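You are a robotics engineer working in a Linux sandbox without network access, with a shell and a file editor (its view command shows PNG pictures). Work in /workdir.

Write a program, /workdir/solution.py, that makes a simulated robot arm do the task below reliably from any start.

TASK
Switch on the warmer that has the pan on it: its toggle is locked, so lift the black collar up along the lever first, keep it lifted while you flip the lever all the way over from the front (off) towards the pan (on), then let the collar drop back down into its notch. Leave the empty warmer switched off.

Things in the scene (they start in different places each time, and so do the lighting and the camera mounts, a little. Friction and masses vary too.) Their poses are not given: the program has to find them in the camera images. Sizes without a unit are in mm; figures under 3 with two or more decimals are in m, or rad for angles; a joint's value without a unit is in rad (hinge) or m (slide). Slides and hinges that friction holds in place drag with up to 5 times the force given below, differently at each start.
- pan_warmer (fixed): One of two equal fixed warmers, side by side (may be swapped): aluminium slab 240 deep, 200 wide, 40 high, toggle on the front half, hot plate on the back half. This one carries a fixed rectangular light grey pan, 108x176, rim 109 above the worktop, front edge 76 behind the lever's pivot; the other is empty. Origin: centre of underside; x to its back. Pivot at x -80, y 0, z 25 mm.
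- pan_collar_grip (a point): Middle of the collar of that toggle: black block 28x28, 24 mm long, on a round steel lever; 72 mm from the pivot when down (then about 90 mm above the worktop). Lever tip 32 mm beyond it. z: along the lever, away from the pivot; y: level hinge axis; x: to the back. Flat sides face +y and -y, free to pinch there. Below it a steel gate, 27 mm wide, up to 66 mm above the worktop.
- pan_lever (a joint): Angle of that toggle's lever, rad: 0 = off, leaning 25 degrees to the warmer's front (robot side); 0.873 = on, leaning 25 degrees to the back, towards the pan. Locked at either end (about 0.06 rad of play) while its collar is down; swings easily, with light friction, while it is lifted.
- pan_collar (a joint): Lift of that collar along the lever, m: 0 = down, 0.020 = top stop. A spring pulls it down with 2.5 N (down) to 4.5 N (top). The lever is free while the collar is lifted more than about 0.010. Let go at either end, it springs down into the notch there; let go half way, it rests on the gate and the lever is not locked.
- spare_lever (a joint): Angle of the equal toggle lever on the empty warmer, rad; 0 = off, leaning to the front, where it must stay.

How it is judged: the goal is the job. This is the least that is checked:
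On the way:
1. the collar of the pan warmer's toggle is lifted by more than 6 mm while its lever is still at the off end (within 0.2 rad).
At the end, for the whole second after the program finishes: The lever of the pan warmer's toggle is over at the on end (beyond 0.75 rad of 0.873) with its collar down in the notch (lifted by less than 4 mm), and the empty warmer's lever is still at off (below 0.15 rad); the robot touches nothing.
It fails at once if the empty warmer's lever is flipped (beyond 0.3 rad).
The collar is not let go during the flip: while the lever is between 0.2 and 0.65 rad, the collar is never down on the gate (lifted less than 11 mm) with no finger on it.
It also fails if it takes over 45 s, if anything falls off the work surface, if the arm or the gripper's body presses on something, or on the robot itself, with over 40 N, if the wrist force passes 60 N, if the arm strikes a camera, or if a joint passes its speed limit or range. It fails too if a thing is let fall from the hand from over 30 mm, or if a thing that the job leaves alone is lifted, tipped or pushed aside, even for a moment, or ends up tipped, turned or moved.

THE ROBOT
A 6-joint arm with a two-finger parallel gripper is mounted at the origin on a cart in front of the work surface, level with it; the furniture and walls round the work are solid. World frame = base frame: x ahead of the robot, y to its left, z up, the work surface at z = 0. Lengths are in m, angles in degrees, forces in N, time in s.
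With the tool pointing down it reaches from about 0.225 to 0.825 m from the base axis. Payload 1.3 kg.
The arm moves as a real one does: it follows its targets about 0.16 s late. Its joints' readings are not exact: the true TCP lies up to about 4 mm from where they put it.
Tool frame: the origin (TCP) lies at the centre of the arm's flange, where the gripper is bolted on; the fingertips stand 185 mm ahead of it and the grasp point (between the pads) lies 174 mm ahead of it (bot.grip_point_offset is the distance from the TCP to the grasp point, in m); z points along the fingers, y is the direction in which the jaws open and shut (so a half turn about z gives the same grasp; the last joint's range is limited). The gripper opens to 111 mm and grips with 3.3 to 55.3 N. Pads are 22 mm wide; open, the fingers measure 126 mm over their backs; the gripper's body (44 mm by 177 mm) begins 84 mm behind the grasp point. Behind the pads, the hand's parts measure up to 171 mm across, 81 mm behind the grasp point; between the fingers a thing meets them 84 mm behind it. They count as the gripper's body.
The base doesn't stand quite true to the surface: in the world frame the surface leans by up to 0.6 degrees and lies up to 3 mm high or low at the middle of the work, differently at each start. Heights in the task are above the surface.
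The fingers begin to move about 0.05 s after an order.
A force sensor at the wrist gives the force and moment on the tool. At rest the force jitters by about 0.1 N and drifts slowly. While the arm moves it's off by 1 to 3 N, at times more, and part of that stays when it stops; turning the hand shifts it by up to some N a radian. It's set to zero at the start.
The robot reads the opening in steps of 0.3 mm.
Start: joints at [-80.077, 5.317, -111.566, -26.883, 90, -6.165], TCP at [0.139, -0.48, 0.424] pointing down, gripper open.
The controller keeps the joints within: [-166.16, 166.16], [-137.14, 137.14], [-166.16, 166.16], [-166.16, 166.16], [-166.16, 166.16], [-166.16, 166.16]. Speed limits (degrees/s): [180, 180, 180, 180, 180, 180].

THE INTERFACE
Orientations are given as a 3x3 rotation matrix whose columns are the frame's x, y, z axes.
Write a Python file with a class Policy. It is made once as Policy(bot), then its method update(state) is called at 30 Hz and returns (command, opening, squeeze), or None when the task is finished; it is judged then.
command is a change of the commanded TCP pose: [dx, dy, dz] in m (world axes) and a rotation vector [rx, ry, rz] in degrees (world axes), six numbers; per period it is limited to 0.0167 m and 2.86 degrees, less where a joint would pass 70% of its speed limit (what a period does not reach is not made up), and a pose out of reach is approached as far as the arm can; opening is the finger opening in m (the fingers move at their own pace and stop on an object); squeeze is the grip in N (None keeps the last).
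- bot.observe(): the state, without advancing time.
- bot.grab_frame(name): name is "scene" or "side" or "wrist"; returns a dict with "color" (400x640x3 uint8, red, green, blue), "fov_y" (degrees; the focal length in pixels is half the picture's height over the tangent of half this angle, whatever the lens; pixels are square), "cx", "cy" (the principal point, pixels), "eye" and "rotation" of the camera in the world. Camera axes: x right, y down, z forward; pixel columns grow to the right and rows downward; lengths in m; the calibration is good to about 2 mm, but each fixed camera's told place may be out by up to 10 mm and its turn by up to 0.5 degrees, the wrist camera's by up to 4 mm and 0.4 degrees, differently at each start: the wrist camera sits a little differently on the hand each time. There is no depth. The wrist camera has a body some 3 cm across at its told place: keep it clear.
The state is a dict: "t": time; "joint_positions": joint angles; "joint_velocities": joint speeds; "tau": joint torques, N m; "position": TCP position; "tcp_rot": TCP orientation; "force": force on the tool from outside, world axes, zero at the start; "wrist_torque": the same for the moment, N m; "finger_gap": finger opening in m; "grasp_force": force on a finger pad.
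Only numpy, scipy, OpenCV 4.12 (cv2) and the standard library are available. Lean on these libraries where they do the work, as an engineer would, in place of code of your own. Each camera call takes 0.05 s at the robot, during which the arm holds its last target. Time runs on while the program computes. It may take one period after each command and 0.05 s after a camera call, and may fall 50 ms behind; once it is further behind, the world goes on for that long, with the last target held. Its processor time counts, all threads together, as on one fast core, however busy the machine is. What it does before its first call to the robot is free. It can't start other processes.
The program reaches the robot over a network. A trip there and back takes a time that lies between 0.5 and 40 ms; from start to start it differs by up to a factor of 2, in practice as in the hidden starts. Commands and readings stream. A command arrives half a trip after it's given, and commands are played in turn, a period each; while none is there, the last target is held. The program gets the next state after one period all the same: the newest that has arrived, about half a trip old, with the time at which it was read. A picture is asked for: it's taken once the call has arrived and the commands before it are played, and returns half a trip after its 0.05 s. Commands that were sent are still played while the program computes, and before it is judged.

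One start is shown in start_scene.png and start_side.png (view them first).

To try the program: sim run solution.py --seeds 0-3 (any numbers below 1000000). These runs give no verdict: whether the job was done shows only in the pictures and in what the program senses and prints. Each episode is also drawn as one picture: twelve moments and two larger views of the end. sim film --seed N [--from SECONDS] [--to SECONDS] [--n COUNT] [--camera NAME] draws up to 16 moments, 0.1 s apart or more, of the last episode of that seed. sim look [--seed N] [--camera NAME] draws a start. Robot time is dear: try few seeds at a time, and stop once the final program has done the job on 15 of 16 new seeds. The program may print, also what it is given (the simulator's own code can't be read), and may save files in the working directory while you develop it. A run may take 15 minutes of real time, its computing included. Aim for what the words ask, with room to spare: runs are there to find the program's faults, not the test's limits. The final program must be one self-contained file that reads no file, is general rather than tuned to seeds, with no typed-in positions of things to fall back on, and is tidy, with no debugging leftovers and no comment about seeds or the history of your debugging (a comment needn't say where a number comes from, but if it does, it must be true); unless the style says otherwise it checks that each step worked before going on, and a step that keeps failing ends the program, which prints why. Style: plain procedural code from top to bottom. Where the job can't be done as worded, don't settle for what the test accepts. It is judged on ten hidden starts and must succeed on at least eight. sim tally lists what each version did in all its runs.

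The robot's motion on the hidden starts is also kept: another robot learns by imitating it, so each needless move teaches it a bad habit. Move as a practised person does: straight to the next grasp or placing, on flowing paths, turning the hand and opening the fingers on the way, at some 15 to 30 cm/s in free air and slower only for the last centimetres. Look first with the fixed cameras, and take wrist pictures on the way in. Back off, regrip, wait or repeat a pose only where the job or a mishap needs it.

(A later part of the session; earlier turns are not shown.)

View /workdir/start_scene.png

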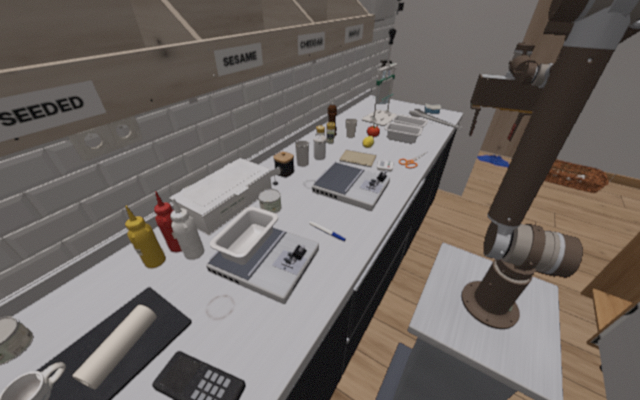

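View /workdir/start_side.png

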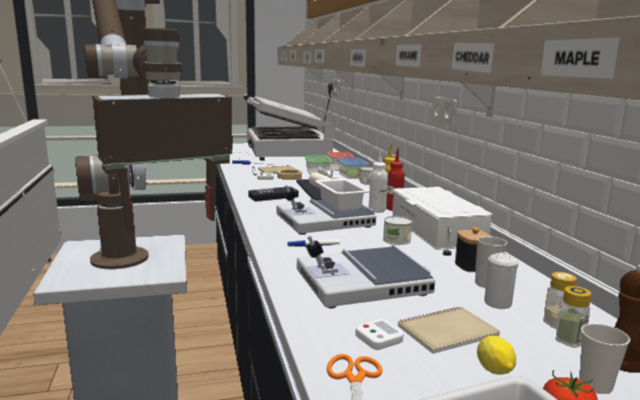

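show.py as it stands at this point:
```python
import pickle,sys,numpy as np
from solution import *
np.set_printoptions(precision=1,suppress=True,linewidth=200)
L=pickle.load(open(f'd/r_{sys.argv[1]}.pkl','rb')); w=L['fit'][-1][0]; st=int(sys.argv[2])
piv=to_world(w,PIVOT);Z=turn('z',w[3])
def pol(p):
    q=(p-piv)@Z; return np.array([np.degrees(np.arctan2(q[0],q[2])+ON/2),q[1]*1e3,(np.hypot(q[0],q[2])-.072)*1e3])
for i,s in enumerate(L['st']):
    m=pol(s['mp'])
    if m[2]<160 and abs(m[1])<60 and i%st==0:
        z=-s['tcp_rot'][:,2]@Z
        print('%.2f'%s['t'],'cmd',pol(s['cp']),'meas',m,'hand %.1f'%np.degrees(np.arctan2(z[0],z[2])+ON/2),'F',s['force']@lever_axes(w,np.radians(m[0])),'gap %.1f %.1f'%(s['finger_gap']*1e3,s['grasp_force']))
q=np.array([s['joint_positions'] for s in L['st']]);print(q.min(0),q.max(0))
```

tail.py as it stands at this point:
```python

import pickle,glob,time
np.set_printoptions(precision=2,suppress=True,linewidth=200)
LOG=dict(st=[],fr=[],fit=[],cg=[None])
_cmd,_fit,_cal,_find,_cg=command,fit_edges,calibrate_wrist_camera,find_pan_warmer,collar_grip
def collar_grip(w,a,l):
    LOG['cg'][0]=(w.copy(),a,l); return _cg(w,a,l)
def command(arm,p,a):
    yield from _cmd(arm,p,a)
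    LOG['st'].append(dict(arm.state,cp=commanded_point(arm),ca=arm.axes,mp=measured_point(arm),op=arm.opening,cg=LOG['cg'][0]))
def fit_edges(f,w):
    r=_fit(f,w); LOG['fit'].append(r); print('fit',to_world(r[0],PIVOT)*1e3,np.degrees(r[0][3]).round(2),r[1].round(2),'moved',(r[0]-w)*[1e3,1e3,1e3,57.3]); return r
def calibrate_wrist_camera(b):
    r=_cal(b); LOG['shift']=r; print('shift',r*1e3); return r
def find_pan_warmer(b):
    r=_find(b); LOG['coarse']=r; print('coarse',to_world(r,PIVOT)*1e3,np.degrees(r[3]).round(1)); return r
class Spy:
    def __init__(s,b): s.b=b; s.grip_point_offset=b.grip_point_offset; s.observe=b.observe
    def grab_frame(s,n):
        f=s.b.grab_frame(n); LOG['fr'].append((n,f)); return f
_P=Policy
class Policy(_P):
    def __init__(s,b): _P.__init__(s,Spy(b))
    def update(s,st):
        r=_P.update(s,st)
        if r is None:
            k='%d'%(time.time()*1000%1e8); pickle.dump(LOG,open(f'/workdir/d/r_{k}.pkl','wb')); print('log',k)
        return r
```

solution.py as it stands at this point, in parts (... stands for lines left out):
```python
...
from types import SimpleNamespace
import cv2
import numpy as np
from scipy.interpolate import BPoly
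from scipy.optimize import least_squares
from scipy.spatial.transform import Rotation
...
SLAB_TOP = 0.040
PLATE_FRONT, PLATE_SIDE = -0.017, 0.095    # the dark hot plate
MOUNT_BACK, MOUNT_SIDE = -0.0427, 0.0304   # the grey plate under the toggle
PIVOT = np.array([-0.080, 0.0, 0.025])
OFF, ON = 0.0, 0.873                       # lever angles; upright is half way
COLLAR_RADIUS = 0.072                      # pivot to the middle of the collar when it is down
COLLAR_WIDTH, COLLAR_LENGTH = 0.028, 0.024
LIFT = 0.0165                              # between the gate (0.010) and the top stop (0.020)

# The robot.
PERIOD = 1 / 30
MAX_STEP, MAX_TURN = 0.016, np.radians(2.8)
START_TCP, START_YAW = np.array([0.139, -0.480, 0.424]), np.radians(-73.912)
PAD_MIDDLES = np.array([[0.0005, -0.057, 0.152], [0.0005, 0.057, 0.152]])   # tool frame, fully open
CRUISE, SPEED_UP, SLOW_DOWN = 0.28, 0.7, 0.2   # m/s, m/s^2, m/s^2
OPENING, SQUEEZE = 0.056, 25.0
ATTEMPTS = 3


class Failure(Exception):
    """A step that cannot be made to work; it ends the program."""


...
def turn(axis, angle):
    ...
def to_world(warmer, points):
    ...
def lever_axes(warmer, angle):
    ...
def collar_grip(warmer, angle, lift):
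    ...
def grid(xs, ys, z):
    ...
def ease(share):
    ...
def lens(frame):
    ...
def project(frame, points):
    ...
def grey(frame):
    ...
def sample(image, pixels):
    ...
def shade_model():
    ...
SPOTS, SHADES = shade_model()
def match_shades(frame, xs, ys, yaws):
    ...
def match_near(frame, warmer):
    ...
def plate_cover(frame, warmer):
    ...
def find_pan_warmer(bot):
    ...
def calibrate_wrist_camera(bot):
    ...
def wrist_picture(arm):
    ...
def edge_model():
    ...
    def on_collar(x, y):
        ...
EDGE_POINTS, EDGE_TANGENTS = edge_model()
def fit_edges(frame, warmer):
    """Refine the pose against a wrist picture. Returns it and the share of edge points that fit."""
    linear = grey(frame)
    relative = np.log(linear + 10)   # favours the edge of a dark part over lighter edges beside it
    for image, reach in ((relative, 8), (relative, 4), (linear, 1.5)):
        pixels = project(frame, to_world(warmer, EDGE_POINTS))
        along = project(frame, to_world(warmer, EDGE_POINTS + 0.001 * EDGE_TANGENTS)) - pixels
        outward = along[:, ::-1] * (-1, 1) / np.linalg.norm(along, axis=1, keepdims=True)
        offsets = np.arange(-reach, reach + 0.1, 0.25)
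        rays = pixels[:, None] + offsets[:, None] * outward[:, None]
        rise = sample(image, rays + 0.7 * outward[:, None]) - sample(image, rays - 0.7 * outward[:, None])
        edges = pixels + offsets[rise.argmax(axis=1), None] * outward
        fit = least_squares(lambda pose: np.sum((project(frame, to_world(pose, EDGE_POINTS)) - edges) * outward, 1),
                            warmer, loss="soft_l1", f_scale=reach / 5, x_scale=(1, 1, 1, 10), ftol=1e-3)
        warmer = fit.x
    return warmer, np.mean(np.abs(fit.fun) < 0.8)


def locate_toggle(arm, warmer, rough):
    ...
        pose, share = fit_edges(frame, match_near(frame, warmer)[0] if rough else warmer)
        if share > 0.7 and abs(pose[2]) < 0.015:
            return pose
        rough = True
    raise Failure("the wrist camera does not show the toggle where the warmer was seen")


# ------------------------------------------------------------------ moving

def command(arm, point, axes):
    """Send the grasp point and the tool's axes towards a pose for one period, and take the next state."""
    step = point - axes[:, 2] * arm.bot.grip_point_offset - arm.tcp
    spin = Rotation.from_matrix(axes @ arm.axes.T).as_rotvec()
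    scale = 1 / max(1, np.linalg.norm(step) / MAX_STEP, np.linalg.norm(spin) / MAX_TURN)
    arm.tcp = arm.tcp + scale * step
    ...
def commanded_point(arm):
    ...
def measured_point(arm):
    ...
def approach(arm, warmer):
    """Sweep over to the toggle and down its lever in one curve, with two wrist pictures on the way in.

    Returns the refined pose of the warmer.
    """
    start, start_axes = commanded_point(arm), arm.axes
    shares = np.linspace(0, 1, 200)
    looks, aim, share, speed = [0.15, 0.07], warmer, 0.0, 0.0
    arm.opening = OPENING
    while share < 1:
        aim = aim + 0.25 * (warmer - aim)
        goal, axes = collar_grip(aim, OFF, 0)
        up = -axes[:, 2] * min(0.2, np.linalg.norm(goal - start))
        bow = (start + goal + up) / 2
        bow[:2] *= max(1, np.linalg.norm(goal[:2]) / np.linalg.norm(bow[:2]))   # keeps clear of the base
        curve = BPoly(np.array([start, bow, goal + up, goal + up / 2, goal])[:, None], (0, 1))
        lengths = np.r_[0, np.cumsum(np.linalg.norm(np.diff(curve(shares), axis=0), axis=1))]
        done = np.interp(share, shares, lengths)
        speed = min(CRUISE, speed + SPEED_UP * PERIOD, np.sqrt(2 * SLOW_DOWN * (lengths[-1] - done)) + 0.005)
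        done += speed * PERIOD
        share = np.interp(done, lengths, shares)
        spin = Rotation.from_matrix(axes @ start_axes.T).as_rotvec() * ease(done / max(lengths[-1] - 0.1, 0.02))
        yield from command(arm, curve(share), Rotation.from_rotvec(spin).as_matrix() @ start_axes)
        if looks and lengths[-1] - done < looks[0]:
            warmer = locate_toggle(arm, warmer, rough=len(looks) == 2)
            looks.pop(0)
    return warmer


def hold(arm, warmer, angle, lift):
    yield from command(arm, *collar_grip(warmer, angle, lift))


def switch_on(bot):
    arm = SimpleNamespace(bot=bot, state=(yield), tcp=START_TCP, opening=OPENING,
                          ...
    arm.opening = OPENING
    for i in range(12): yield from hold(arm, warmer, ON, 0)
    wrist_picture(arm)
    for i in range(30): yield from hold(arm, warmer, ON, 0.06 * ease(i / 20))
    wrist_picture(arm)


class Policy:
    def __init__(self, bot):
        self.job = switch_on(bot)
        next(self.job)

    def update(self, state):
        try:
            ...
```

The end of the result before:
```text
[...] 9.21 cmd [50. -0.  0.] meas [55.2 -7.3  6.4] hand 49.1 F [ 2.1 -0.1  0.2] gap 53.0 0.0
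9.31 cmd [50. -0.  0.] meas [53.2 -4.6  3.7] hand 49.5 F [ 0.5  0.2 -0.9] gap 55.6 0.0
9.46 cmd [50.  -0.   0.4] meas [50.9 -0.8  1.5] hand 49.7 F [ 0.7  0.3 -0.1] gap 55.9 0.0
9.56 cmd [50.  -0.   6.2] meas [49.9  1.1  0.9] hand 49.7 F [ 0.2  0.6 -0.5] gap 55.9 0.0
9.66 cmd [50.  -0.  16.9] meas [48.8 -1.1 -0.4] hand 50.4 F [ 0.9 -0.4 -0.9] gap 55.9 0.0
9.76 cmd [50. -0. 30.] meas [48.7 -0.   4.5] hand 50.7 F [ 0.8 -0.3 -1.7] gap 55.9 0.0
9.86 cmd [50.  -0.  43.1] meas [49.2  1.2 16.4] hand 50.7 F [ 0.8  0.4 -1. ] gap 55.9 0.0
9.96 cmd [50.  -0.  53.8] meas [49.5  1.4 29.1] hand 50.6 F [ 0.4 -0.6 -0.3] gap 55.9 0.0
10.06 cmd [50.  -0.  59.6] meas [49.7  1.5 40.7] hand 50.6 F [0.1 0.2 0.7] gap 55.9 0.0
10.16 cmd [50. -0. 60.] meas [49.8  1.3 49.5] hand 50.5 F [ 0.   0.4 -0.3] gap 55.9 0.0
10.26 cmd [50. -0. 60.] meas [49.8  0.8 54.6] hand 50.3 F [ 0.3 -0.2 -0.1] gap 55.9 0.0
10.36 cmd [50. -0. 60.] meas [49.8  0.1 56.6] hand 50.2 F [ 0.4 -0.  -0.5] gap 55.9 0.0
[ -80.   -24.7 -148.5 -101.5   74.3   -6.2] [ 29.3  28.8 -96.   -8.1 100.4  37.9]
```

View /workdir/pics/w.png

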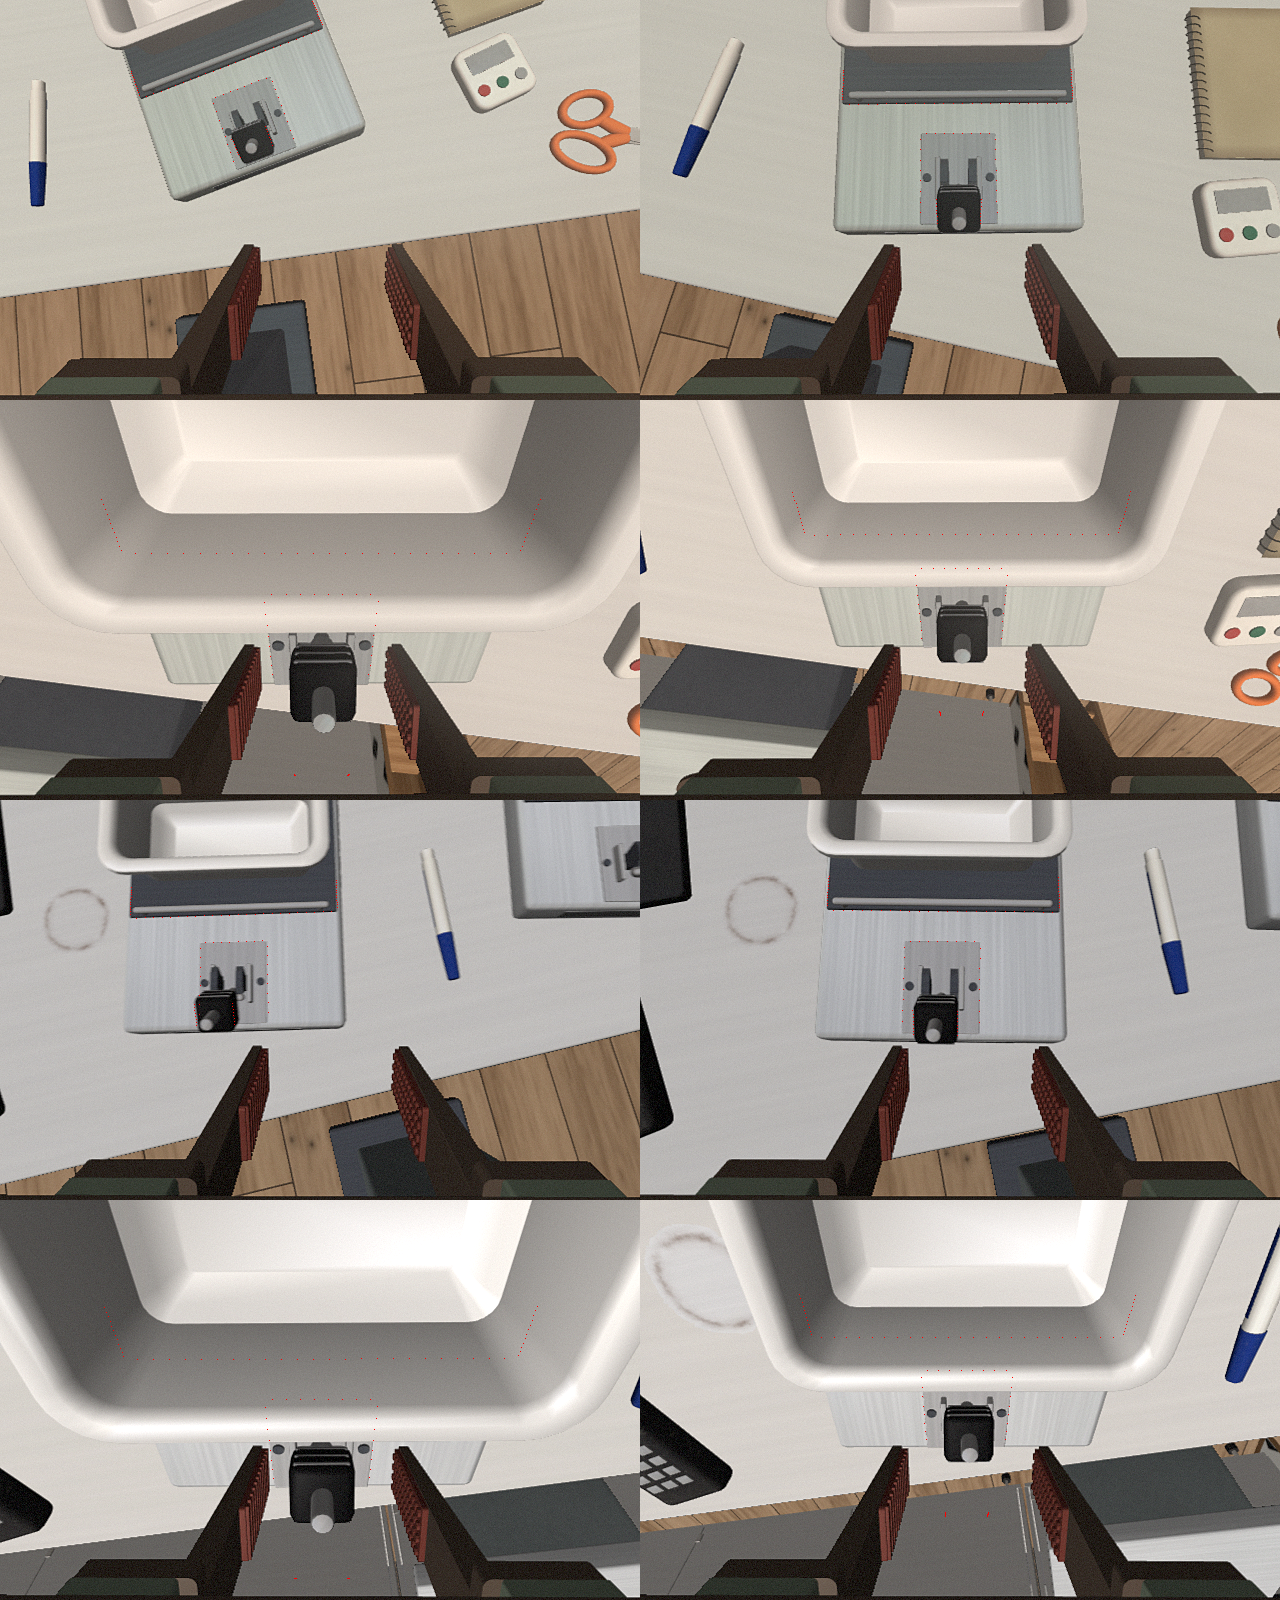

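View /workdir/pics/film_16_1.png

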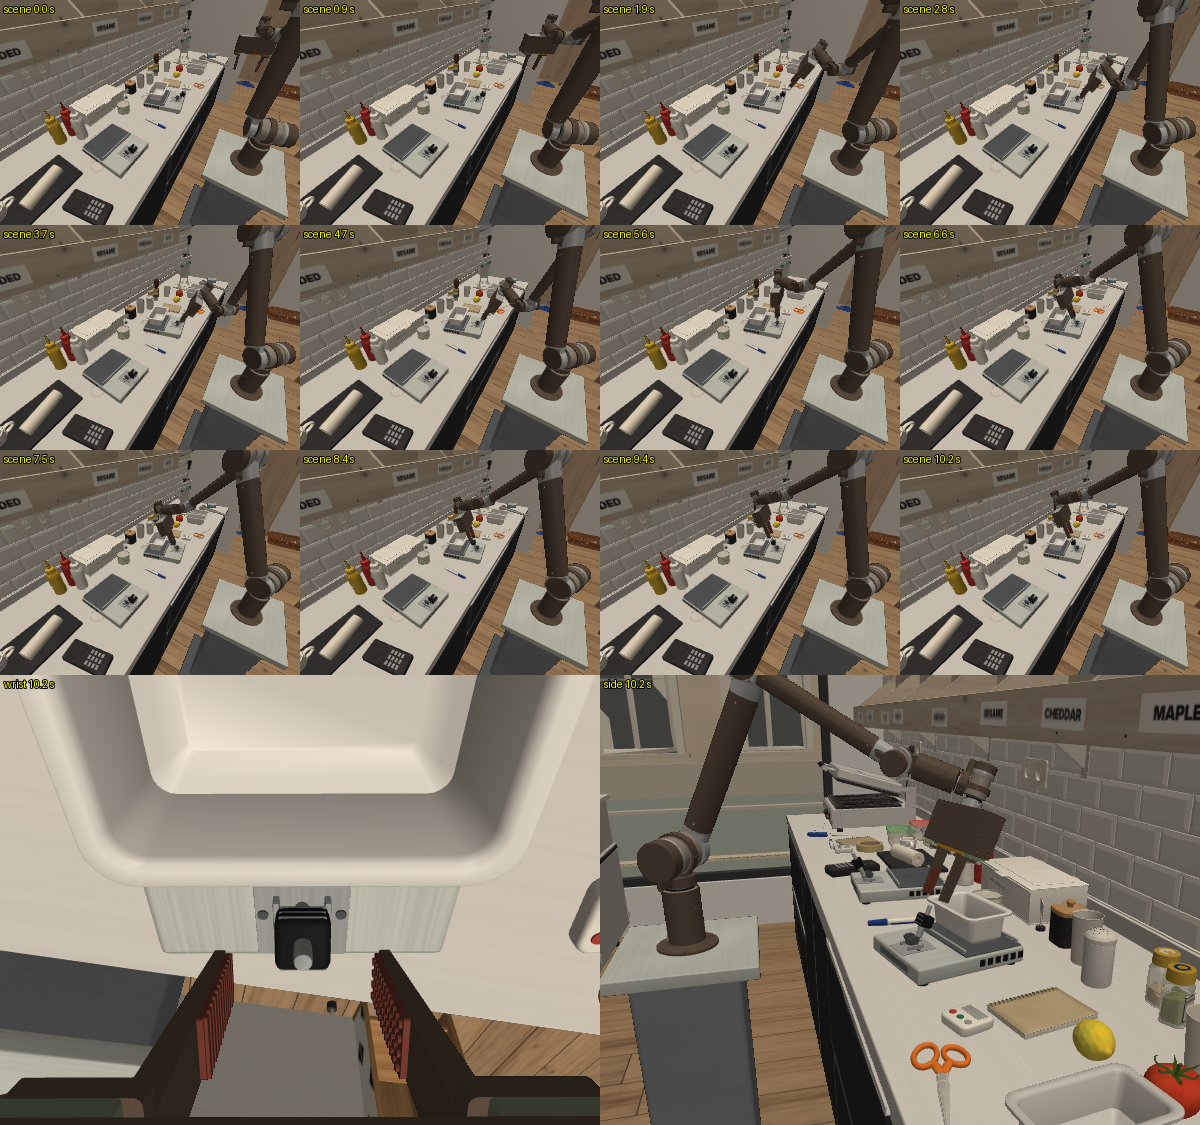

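```bash
cd /workdir; python3 - <<'E'
s=open('solution.py').read()
a=s.index("def hold(arm, warmer"); b=s.index("class Policy:")
s=s[:a]+'''def felt_toggle(arm, warmer):
    """Lever angle, collar lift and force (lever axes), as the arm's readings give them while it holds the collar."""
    back, _, up = (measured_point(arm) - to_world(warmer, PIVOT)) @ turn("z", warmer[3])
    angle = np.arctan2(back, up) + ON / 2
    return SimpleNamespace(angle=angle, lift=np.hypot(back, up) - COLLAR_RADIUS,
                           force=arm.state["force"] @ lever_axes(warmer, angle))


def wait_for(arm, condition, seconds):
    """Hold the pose until the condition is met. Returns whether it was met in time."""
    for _ in range(round(seconds / PERIOD)):
        if condition():
            return True
        yield from command(arm, commanded_point(arm), arm.axes)
    return False


def guide(arm, warmer, start, end, seconds, limit=JAM_FORCE):
    """Lead the held collar from one (angle, lift) to another. Returns False if it jams on the way."""
    for share in ease(np.linspace(0, 1, round(seconds / PERIOD) + 1)[1:]):
        angle, lift = np.add(start, share * np.subtract(end, start))
        yield from command(arm, *collar_grip(warmer, angle, lift))
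        if np.linalg.norm(arm.state["force"]) > limit:
            return False
    return True


def pinch(arm, warmer):
    goal, _ = collar_grip(warmer, OFF, 0)
    if not (yield from wait_for(arm, lambda: np.linalg.norm(measured_point(arm) - goal) < 0.005, 1.5)):
        return False
    arm.opening = 0.0
    gripped = yield from wait_for(arm, lambda: arm.state["grasp_force"] > SQUEEZE / 2, 1.0)
    return gripped and holds_collar(arm)


def holds_collar(arm):
    return abs(arm.state["finger_gap"] - COLLAR_WIDTH) < 0.003


def work_toggle(arm, warmer):
    """Pinch and lift the collar, flip the lever, lower the collar. Returns what went wrong, if anything."""
    def reached(test):
        return (yield from wait_for(arm, lambda: test(felt_toggle(arm, warmer)), 1.0)) and holds_collar(arm)

    if not (yield from pinch(arm, warmer)):
        return "the fingers did not close on the collar"
    if not ((yield from guide(arm, warmer, (OFF, 0), (OFF, LIFT), 0.4))
            and (yield from reached(lambda felt: felt.lift > FREE_LIFT))):
        return "the collar did not come up"
    if not ((yield from guide(arm, warmer, (OFF, LIFT), (ON, LIFT), 1.7))
            and (yield from reached(lambda felt: felt.angle > ON - PLAY))):
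        return "the lever did not go all the way over"
    # Easing off the end stop on the way down leaves no load to spring the hand when it lets go.
    if not ((yield from guide(arm, warmer, (ON, LIFT), (ON - PLAY / 4, 0), 0.4))
            and (yield from reached(lambda felt: felt.lift < 0.004))):
        return "the collar did not go down into its notch"
    return None


def put_back(arm, warmer):
    """After a mishap, return a held toggle to off rather than let it go half way."""
    felt = felt_toggle(arm, warmer)
    lift = LIFT if felt.angle > 0.2 else felt.lift
    stops = (felt.angle, felt.lift), (felt.angle, lift), (OFF, lift), (OFF, 0)
    for start, end, seconds in zip(stops, stops[1:], (0.3, 0.2 + 2 * abs(felt.angle), 0.5)):
        if not (yield from guide(arm, warmer, start, end, seconds, limit=2 * JAM_FORCE)):
            raise Failure("the toggle is jammed")


def let_go(arm, retreat):
    """Open the fingers and draw the hand away by the given vector."""
    arm.opening = OPENING
    if not (yield from wait_for(arm, lambda: arm.state["finger_gap"] > COLLAR_WIDTH + 0.008, 1.0)):
        raise Failure("the fingers do not open")
    start, axes = commanded_point(arm), arm.axes
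    for share in ease(np.linspace(0, 1, 19)[1:]):
        yield from command(arm, start + share * retreat, axes)


# ------------------------------------------------------------------ the job

def switch_on(bot):
    arm = SimpleNamespace(bot=bot, state=(yield), opening=OPENING,
                          tcp=START_TCP, axes=turn("z", START_YAW) @ turn("x", np.pi))
    warmer = find_pan_warmer(bot)
    arm.camera_shift = calibrate_wrist_camera(bot)

    for _ in range(ATTEMPTS):
        warmer = yield from approach(arm, warmer)
        mishap = yield from work_toggle(arm, warmer)
        if not mishap:
            break
        print("Mishap:", mishap)
        if holds_collar(arm):
            yield from put_back(arm, warmer)
        yield from let_go(arm, 0.09 * lever_axes(warmer, OFF)[:, 2])
    else:
        raise Failure(mishap)

    yield from let_go(arm, np.array([0, 0, 0.07]))
    angle = seen_lever_angle(wrist_picture(arm), warmer)
    if angle < ON - 1.25 * PLAY:
        raise Failure(f"after letting go, the lever is seen at {angle:.2f} rad, short of its notch")
    print(f"Switched on: the lever is seen at {angle:.2f} rad with its collar down.")


'''+s[b:]
s=s.replace('''# ------------------------------------------------------------------ moving
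''','''def seen_lever_angle(frame, warmer):
    """The lever angle that puts the front edge of a seated collar where the picture shows it.

    The camera looks from behind the lever, so a collar left up on the gate reads as a smaller angle.
    """
    top, sides = COLLAR_RADIUS + COLLAR_LENGTH / 2, (-0.0095, -0.008, 0.008, 0.0095)
    dark = grid((-0.013, -0.012, -0.006, 0.0, 0.008), sides, top)
    light = grid((-0.016, -0.015), sides, top)
    angles = np.arange(OFF, ON + 0.1, 0.005)
    axes = np.array([lever_axes(warmer, angle).T for angle in angles])
    image = np.log(grey(frame) + 10)
    inside, outside = (sample(image, project(frame, to_world(warmer, PIVOT) + spots @ axes)).mean(axis=1)
                       for spots in (dark, light))
    return angles[np.argmax(outside - inside)]


# ------------------------------------------------------------------ moving
''')
s=s.replace("LIFT = 0.0165                              # between the gate (0.010) and the top stop (0.020)",
"PLAY = 0.06                                # of the lever in either notch\nFREE_LIFT, LIFT = 0.011, 0.018             # clear of the gate; just under the top stop")
s=s.replace("OPENING, SQUEEZE = 0.056, 25.0\n","OPENING = 0.056\nSQUEEZE, JAM_FORCE = 25.0, 18.0                # N\n")
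s=s.replace("0.28, 0.7, 0.2 ","0.26, 0.7, 0.2 ").replace("[0.15, 0.07]","[0.14, 0.06]").replace("lengths[-1] - 0.1, 0.02","lengths[-1] - 0.06, 0.02")
s=s.replace("np.abs(fit.fun) < 0.8","np.abs(fit.fun) < 1.2")
s=s.replace('''    """Lever angle, collar lift and force (lever axes), as the arm's readings give them while it holds the collar."""''','''    """Lever angle and collar lift, as the arm's readings give them while it holds the collar."""''')
s=s.replace('''    angle = np.arctan2(back, up) + ON / 2
    return SimpleNamespace(angle=angle, lift=np.hypot(back, up) - COLLAR_RADIUS,
                           force=arm.state["force"] @ lever_axes(warmer, angle))''','''    return SimpleNamespace(angle=np.arctan2(back, up) + ON / 2, lift=np.hypot(back, up) - COLLAR_RADIUS)''')
open('solution.py','w').write(s)
E
python3 - <<'E'
import pickle,time
from solution import *
for k in (14006995,14008478):
    L=pickle.load(open(f'd/r_{k}.pkl','rb')); w=L['fit'][-1][0]
    for n,f in L['fr'][3:]:
        f=dict(f,eye=f['eye']+f['rotation']@L['shift']);t=time.time()
        print(k,round(seen_lever_angle(f,w),3),fit_edges(f,w)[1],round(time.time()-t,3))
E
cat solution.py tail.py > dev.py; sim run dev.py --seeds 3-6
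```

```text
14006995 0.0 0.9772727272727273 0.014
14006995 0.0 1.0 0.01
14006995 0.875 0.7045454545454546 0.011
14006995 0.87 0.8068181818181818 0.011
14008478 0.0 0.8181818181818182 0.011
14008478 0.0 0.8409090909090909 0.01
14008478 0.0 0.8977272727272727 0.01
14008478 0.0 0.9886363636363636 0.01
14008478 0.895 0.7386363636363636 0.011
14008478 0.89 0.7159090909090909 0.011
seed 3: ran (7.82 s)
  peaks (forces smoothed over 0.04 s; joint_speed as a share of its limit): {'wrist_N': 6.29, 'joint_speed': 0.39}
  printed:
    coarse [ 430. -222.   25.] 0.0
    shift [0.02 0.69 1.91]
    fit [ 427.45 -223.91   21.95] 2.7 0.9 moved [ 0.36  4.86 -3.05  2.7 ]
    fit [ 427.78 -223.83   21.75] 2.42 1.0 moved [ 0.35 -0.32 -0.2  -0.28]
    Switched on: the lever is seen at 0.83 rad with its collar down.
    log 14113556
seed 4: ran (9.61 s)
  peaks (forces smoothed over 0.04 s; joint_speed as a share of its limit): {'wrist_N': 7.39, 'joint_speed': 0.39}
  printed:
    coarse [487.1  229.05  25.  ] -16.0
    shift [ 0.09  2.42 -2.46]
    fit [491.17 227.98  27.26] -11.6 0.93 moved [-0.46  1.9   2.26  0.4 ]
    fit [491.79 228.26  27.47] -11.89 1.0 moved [ 0.53 -0.13  0.21 -0.3 ]
    Switched on: the lever is seen at 0.86 rad with its collar down.
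    log 14114789
seed 5: ran (7.82 s)
  peaks (forces smoothed over 0.04 s; joint_speed as a share of its limit): {'wrist_N': 6.34, 'joint_speed': 0.44}
  printed:
    coarse [ 431.22 -220.11   25.  ] -10.0
    shift [-0.81  4.03 -0.67]
    fit [ 425.79 -218.66   22.42] -5.94 0.85 moved [-1.64  4.06 -2.58  2.06]
    fit [ 426.04 -218.02   22.35] -6.24 0.99 moved [ 0.21  0.22 -0.08 -0.3 ]
    Switched on: the lever is seen at 0.86 rad with its collar down.
    log 14113557
seed 6: ran (9.48 s)
  peaks (forces smoothed over 0.04 s; joint_speed as a share of its limit): {'wrist_N': 5.89, 'joint_speed': 0.44}
  printed:
    coarse [472.19 200.58  25.  ] -4.0
    shift [-0.98 -0.13  2.24]
    fit [461.15 200.28  28.71] -3.13 0.91 moved [-4.97  0.92  3.71  2.87]
    fit [461.66 200.77  28.6 ] -3.46 0.99 moved [ 0.49  0.03 -0.12 -0.33]
    Switched on: the lever is seen at 0.86 rad with its collar down.
    log 14114396
seed 3 drawn, picture: /workdir/pics/film_20_3.png
seed 4 drawn, picture: /workdir/pics/film_20_4.png
seed 5 drawn, picture: /workdir/pics/film_20_5.png
seed 6 drawn, picture: /workdir/pics/film_20_6.png
4 run
```

```bash
cd /workdir; python3 show.py 14113556 3; python3 show.py 14114789 3 | tail -45
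```

View /workdir/pics/film_20_4.png

View /workdir/pics/film_20_3.png

```text
1.67 cmd [ -1.9 -14.7 125.2] meas [ -2.9 -24.6 146.6] hand 3.3 F [-0.3  0.8 -0.5] gap 55.9 0.0
1.77 cmd [ -1.3  -9.  104. ] meas [ -1.7 -17.8 135. ] hand 2.1 F [ 1.  -0.4  1.8] gap 55.9 0.0
1.87 cmd [-0.9 -5.1 84.2] meas [ -1.2 -12.1 117.2] hand 1.3 F [-0.3 -0.6 -0.6] gap 55.9 0.0
1.97 cmd [-0.5 -2.7 66.2] meas [-0.6 -7.7 98. ] hand 0.6 F [ 0.1 -0.8 -0.4] gap 55.9 0.0
2.12 cmd [-0.3 -1.3 50.1] meas [-0.  -3.  69.5] hand 0.2 F [ 0.  -0.3 -0.3] gap 55.9 0.0
2.23 cmd [-0.1 -0.5 36.1] meas [ 0.7 -1.8 58.9] hand -0.1 F [ 0.5 -0.3  0.6] gap 55.9 0.0
2.33 cmd [-0.  -0.2 24.2] meas [ 0.9 -0.8 46.2] hand -0.1 F [ 0.5  0.1 -0.2] gap 55.9 0.0
2.42 cmd [-0.  -0.  14.6] meas [ 0.8  0.3 33.7] hand -0.0 F [ 0.1 -0.8  0.6] gap 55.9 0.0
2.52 cmd [-0.  -0.   7.2] meas [ 0.2  1.7 22.7] hand 0.1 F [-0.8 -0.2  0.3] gap 55.9 0.0
2.62 cmd [-0.  -0.   2.1] meas [-0.4  2.7 13.8] hand 0.2 F [-0.  -0.  -1.4] gap 55.9 0.0
2.73 cmd [-0. -0.  0.] meas [-0.1  2.4  7.4] hand 0.1 F [ 0.2  0.2 -0.5] gap 55.9 0.0
2.83 cmd [-0. -0.  0.] meas [-0.2  1.5  3.1] hand 0.1 F [-0.2  0.2 -0.1] gap 55.9 0.0
2.92 cmd [-0. -0.  0.] meas [-0.2  0.7  1.2] hand 0.1 F [-0.4 -0.1 -0.2] gap 49.4 0.0
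3.02 cmd [-0. -0.  0.] meas [-0.2  0.6  0.4] hand 0.1 F [-0.3 -0.2 -0. ] gap 34.9 0.0
3.12 cmd [ 0.  -0.   0.4] meas [-0.3 -0.2  0.2] hand -0.0 F [-0.7  0.7  1.3] gap 27.8 25.0
3.23 cmd [ 0.  -0.   4.7] meas [-0.3 -0.2  0.2] hand -0.0 F [-0.5  0.2  1.9] gap 27.8 25.0
3.33 cmd [ 0.  -0.  11.2] meas [-0.3 -0.2  0.7] hand 0.1 F [ 1.9 -2.1 -3.8] gap 27.8 25.0
3.42 cmd [ 0.  -0.  16.7] meas [-0.2 -0.3  5.2] hand 0.2 F [-0.9 -0.  -3.6] gap 27.8 25.0
3.52 cmd [ 0. -0. 18.] meas [-0.2 -0.3 11.3] hand 0.2 F [-1.   0.1 -4.1] gap 27.8 25.0
3.62 cmd [ 0.5 -0.  18. ] meas [-0.3 -0.3 15.1] hand 0.1 F [-0.7 -0.4 -4.6] gap 27.8 25.0
3.73 cmd [ 1.9  0.  18. ] meas [-0.3 -0.2 17. ] hand 0.3 F [ 0.9 -1.4 -4.7] gap 27.8 25.0
3.83 cmd [ 4.1 -0.  18. ] meas [ 0.5 -0.3 17.8] hand 1.2 F [ 1.9 -1.2 -5.1] gap 27.8 25.0
3.92 cmd [ 7. -0. 18.] meas [ 2.1 -0.4 17.8] hand 2.9 F [ 2.5 -0.5 -4.4] gap 27.8 25.0
4.03 cmd [10.4 -0.  18. ] meas [ 4.5 -0.5 17.6] hand 5.3 F [ 2.3 -1.5 -4.8] gap 27.8 25.0
4.12 cmd [14.3  0.  18. ] meas [ 7.6 -0.5 17.2] hand 8.4 F [ 2.5 -1.1 -4.9] gap 27.8 25.0
4.22 cmd [18.5  0.  18. ] meas [11.1 -0.6 16.7] hand 12.0 F [ 3.2 -1.2 -4.9] gap 27.8 25.0
4.33 cmd [22.8 -0.  18. ] meas [15.  -0.6 16.2] hand 15.9 F [ 2.9 -1.7 -5.5] gap 27.8 25.0
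4.42 cmd [27.2  0.  18. ] meas [19.2 -0.7 15.8] hand 20.2 F [ 3.1 -1.3 -4.8] gap 27.8 25.0
4.53 cmd [31.6 -0.  18. ] meas [23.4 -0.6 17.6] hand 24.4 F [ 1.6 -0.6 -4.4] gap 27.8 25.0
4.62 cmd [35.7 -0.  18. ] meas [27.6 -0.6 18.4] hand 28.6 F [ 1.4 -1.4 -4.6] gap 27.8 25.0
4.72 cmd [39.6  0.  18. ] meas [31.8 -0.7 18.5] hand 32.8 F [ 2.9 -1.3 -5.4] gap 27.8 25.0
4.83 cmd [43. -0. 18.] meas [35.8 -0.7 18.4] hand 36.8 F [ 3.1 -1.4 -5.6] gap 27.8 25.0
4.92 cmd [45.9 -0.  18. ] meas [39.3 -0.7 18.2] hand 40.4 F [ 3.6 -1.9 -5.9] gap 27.8 25.0
5.03 cmd [48.1 -0.  18. ] meas [42.  -0.7 17.3] hand 43.7 F [ 3.5 -2.  -5.3] gap 27.8 25.0
5.12 cmd [49.5  0.  18. ] meas [44.5 -0.8 17.1] hand 46.3 F [ 3.4 -2.2 -4.9] gap 27.8 25.0
5.22 cmd [50. -0. 18.] meas [46.4 -0.8 17. ] hand 48.1 F [ 3.1 -2.9 -5. ] gap 27.8 25.0
5.33 cmd [50.  -0.  16.7] meas [47.4 -0.8 16.8] hand 49.2 F [ 3.1 -2.  -4.6] gap 27.8 25.0
5.42 cmd [49.7 -0.  11.2] meas [48.  -0.8 15.7] hand 49.6 F [ 1.8 -1.2 -4.3] gap 27.8 25.0
5.53 cmd [49.4 -0.   4.7] meas [48.4 -0.8 13.5] hand 49.7 F [-1.1  0.7 -4. ] gap 27.8 25.0
5.62 cmd [49.2  0.   0.4] meas [48.4 -0.7  7.8] hand 49.6 F [-2.2  0.7 -3.8] gap 27.8 25.0
5.72 cmd [49.2 -0.   0. ] meas [48.3 -0.8  2.3] hand 49.4 F [-2.9  1.4 -3. ] gap 27.8 25.0
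5.83 cmd [49.2 -0.   0. ] meas [50.2 -2.6  4. ] hand 48.5 F [ 0.3 -0.3  0.8] gap 34.3 0.0
5.92 cmd [48.4 -0.   2.2] meas [49.7 -2.   2.1] hand 48.7 F [-1.1  0.8 -1.6] gap 49.1 0.0
6.03 cmd [45.5 -0.  12.2] meas [49.5 -2.   2.3] hand 48.8 F [-0.3 -0.3  0.1] gap 55.1 0.0
6.12 cmd [42.3 -0.  27.4] meas [45.9  1.3  0.5] hand 49.8 F [ 0.2 -0.7 -2.1] gap 55.9 0.0
6.22 cmd [39.7 -0.  44. ] meas [42.9  1.6 12.1] hand 49.8 F [-0.9  0.1 -1.2] gap 55.9 0.0
6.33 cmd [38.1 -0.  58.2] meas [40.5  1.3 28.1] hand 49.7 F [-0.9  0.1 -0.6] gap 55.9 0.0
6.42 cmd [37.3 -0.  66.2] meas [38.7  1.1 43.3] hand 49.6 F [ 0.4 -0.2 -0.6] gap 55.9 0.0
[ -79.8   -9.4 -146.8 -102.    78.4  -48. ] [ -27.1   28.4 -102.1  -13.2  108.6   -4.8]
3.92 cmd [ 0.1 -1.2 34.2] meas [-1.1 -0.8 58.7] hand 0.3 F [-0.6  0.   0. ] gap 55.9 0.0
4.02 cmd [ 0.  -0.4 22.7] meas [-1.8  2.4 46.2] hand 0.3 F [ 0.4 -0.3 -1. ] gap 55.9 0.0
4.12 cmd [-0.  -0.1 13.4] meas [-2.5  5.1 34.7] hand 0.3 F [-0.2  0.3 -1.1] gap 55.9 0.0
4.22 cmd [-0.  -0.   6.4] meas [-2.9  6.1 24.4] hand 0.3 F [ 0.8  0.  -0.6] gap 55.9 0.0
4.32 cmd [-0.  -0.   1.6] meas [-2.9  6.2 15.8] hand 0.2 F [-0.2 -0.2 -1.2] gap 55.9 0.0
4.42 cmd [-0. -0.  0.] meas [-2.3  4.3  8.2] hand 0.1 F [ 0.4 -0.1  0.1] gap 55.9 0.0
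4.52 cmd [-0. -0.  0.] meas [-1.7  2.5  3.4] hand 0.1 F [ 0.1  0.3 -0.4] gap 55.9 0.0
4.62 cmd [-0. -0.  0.] meas [-1.   1.1  1.3] hand 0.1 F [ 0.2  0.3 -0.3] gap 53.3 0.0
4.72 cmd [-0. -0.  0.] meas [-0.6  0.3  0.5] hand 0.0 F [ 0.3 -0.  -0.3] gap 40.0 0.0
4.82 cmd [-0. -0.  0.] meas [-0.5 -0.2  0.1] hand 0.0 F [ 0.5 -0.3  0.8] gap 27.8 25.0
4.92 cmd [0.  0.  2.8] meas [-0.5 -0.2  0.1] hand 0.0 F [0.1 0.2 1.2] gap 27.8 25.0
5.02 cmd [-0.  0.  9.] meas [-0.5 -0.2  0.1] hand 0.0 F [0.3 0.5 1.1] gap 27.8 25.0
5.12 cmd [ 0.  -0.  15.2] meas [-0.3 -0.2  2.6] hand 0.3 F [ 0.6  2.1 -4. ] gap 27.8 25.0
5.22 cmd [-0. -0. 18.] meas [-0.  -0.2  8.5] hand 0.3 F [ 0.1  1.8 -4.6] gap 27.8 25.0
5.32 cmd [ 0.1 -0.  18. ] meas [ 0.  -0.2 13.7] hand 0.2 F [ 0.1  2.1 -4.1] gap 27.8 25.0
5.42 cmd [ 0.9 -0.  18. ] meas [-0.  -0.2 16. ] hand 0.2 F [-0.1  2.7 -4.7] gap 27.8 25.0
5.52 cmd [ 2.6 -0.  18. ] meas [ 0.  -0.2 17.6] hand 0.5 F [ 2.2  4.1 -5.3] gap 27.8 25.0
5.62 cmd [ 5. -0. 18.] meas [ 1.  -0.2 18.2] hand 1.6 F [ 2.9  3.7 -4.9] gap 27.8 25.0
5.72 cmd [ 8.1 -0.  18. ] meas [ 2.9 -0.1 18.1] hand 3.6 F [ 3.6  2.7 -4.1] gap 27.8 25.0
5.82 cmd [11.7 -0.  18. ] meas [ 5.5 -0.1 17.7] hand 6.3 F [ 3.   2.2 -4.1] gap 27.8 25.0
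5.92 cmd [15.7 -0.  18. ] meas [ 8.6 -0.1 17.3] hand 9.6 F [ 2.8  2.1 -5.1] gap 27.8 25.0
6.02 cmd [19.9 -0.  18. ] meas [12.2 -0.1 16.7] hand 13.3 F [ 3.6  2.7 -4.2] gap 27.8 25.0
6.12 cmd [24.3 -0.  18. ] meas [16.2 -0.1 16.1] hand 17.4 F [ 2.9  2.6 -5. ] gap 27.8 25.0
6.22 cmd [28.7 -0.  18. ] meas [20.2 -0.2 16.1] hand 21.7 F [ 3.9  3.7 -5.2] gap 27.8 25.0
6.32 cmd [33. -0. 18.] meas [24.4 -0.2 18.5] hand 25.8 F [ 2.   1.9 -4.7] gap 27.8 25.0
6.42 cmd [37.1 -0.  18. ] meas [28.6 -0.2 18.7] hand 30.1 F [ 4.3  2.9 -6.3] gap 27.8 25.0
6.52 cmd [40.8 -0.  18. ] meas [32.6 -0.3 18.5] hand 34.3 F [ 3.9  3.3 -5.1] gap 27.8 25.0
6.62 cmd [44. -0. 18.] meas [36.5 -0.3 18.3] hand 38.2 F [ 3.8  3.1 -5.8] gap 27.8 25.0
6.72 cmd [46.7 -0.  18. ] meas [39.9 -0.3 18.1] hand 41.7 F [ 3.7  2.8 -5.1] gap 27.8 25.0
6.82 cmd [48.7 -0.  18. ] meas [42.9 -0.3 17.9] hand 44.6 F [ 4.2  3.1 -5.6] gap 27.8 25.0
6.92 cmd [49.8 -0.  18. ] meas [45.1 -0.3 17.5] hand 47.0 F [ 3.9  3.  -4.5] gap 27.8 25.0
7.02 cmd [50.  0. 18.] meas [46.6 -0.3 17.3] hand 48.6 F [ 4.6  2.6 -4.5] gap 27.8 25.0
7.12 cmd [49.9 -0.  15.2] meas [47.5 -0.4 17.2] hand 49.4 F [ 3.9  2.  -4.9] gap 27.8 25.0
7.22 cmd [49.6  0.   9. ] meas [47.9 -0.4 15.3] hand 49.8 F [ 3.1  1.6 -4.7] gap 27.8 25.0
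7.32 cmd [49.3 -0.   2.8] meas [48.2 -0.4 12.6] hand 49.8 F [-1.7 -0.4 -2.4] gap 27.8 25.0
7.42 cmd [49.2  0.   0. ] meas [48.1 -0.5  6. ] hand 49.7 F [-3.4  1.  -3.7] gap 27.8 25.0
7.52 cmd [49.2  0.   0. ] meas [47.9 -0.7  1.5] hand 49.7 F [-4.5  1.2 -3.3] gap 27.8 25.0
7.62 cmd [49.2  0.   0. ] meas [51.8 -3.7  5. ] hand 48.3 F [ 0.2 -0.3  1.6] gap 34.3 0.9
7.72 cmd [48.4  0.   2.2] meas [52.8 -7.2  3.7] hand 48.6 F [ 0.1 -0.6 -0.6] gap 49.1 0.0
7.82 cmd [45.5  0.  12.2] meas [52.5 -6.   4.4] hand 48.6 F [ 1.  -0.1  0.8] gap 55.1 0.0
7.92 cmd [42.3  0.  27.4] meas [47.8 -5.5  0.8] hand 49.8 F [ 1.1  1.2 -1.1] gap 55.9 0.0
8.02 cmd [39.7  0.  44. ] meas [43.5 -3.5 11.4] hand 49.9 F [-0.3  0.1  0.2] gap 55.9 0.0
8.12 cmd [38.1  0.  58.2] meas [40.6 -1.5 28. ] hand 49.6 F [ 0.9 -0.2 -0.5] gap 55.9 0.0
8.22 cmd [37.3  0.  66.2] meas [38.4 -0.6 43. ] hand 49.6 F [ 0.4 -0.4  0.3] gap 55.9 0.0
[ -80.3  -16.3 -141.2  -95.1   74.5   -6.2] [ 29.   32.7 -91.1  -7.4 100.5  39.4]
```

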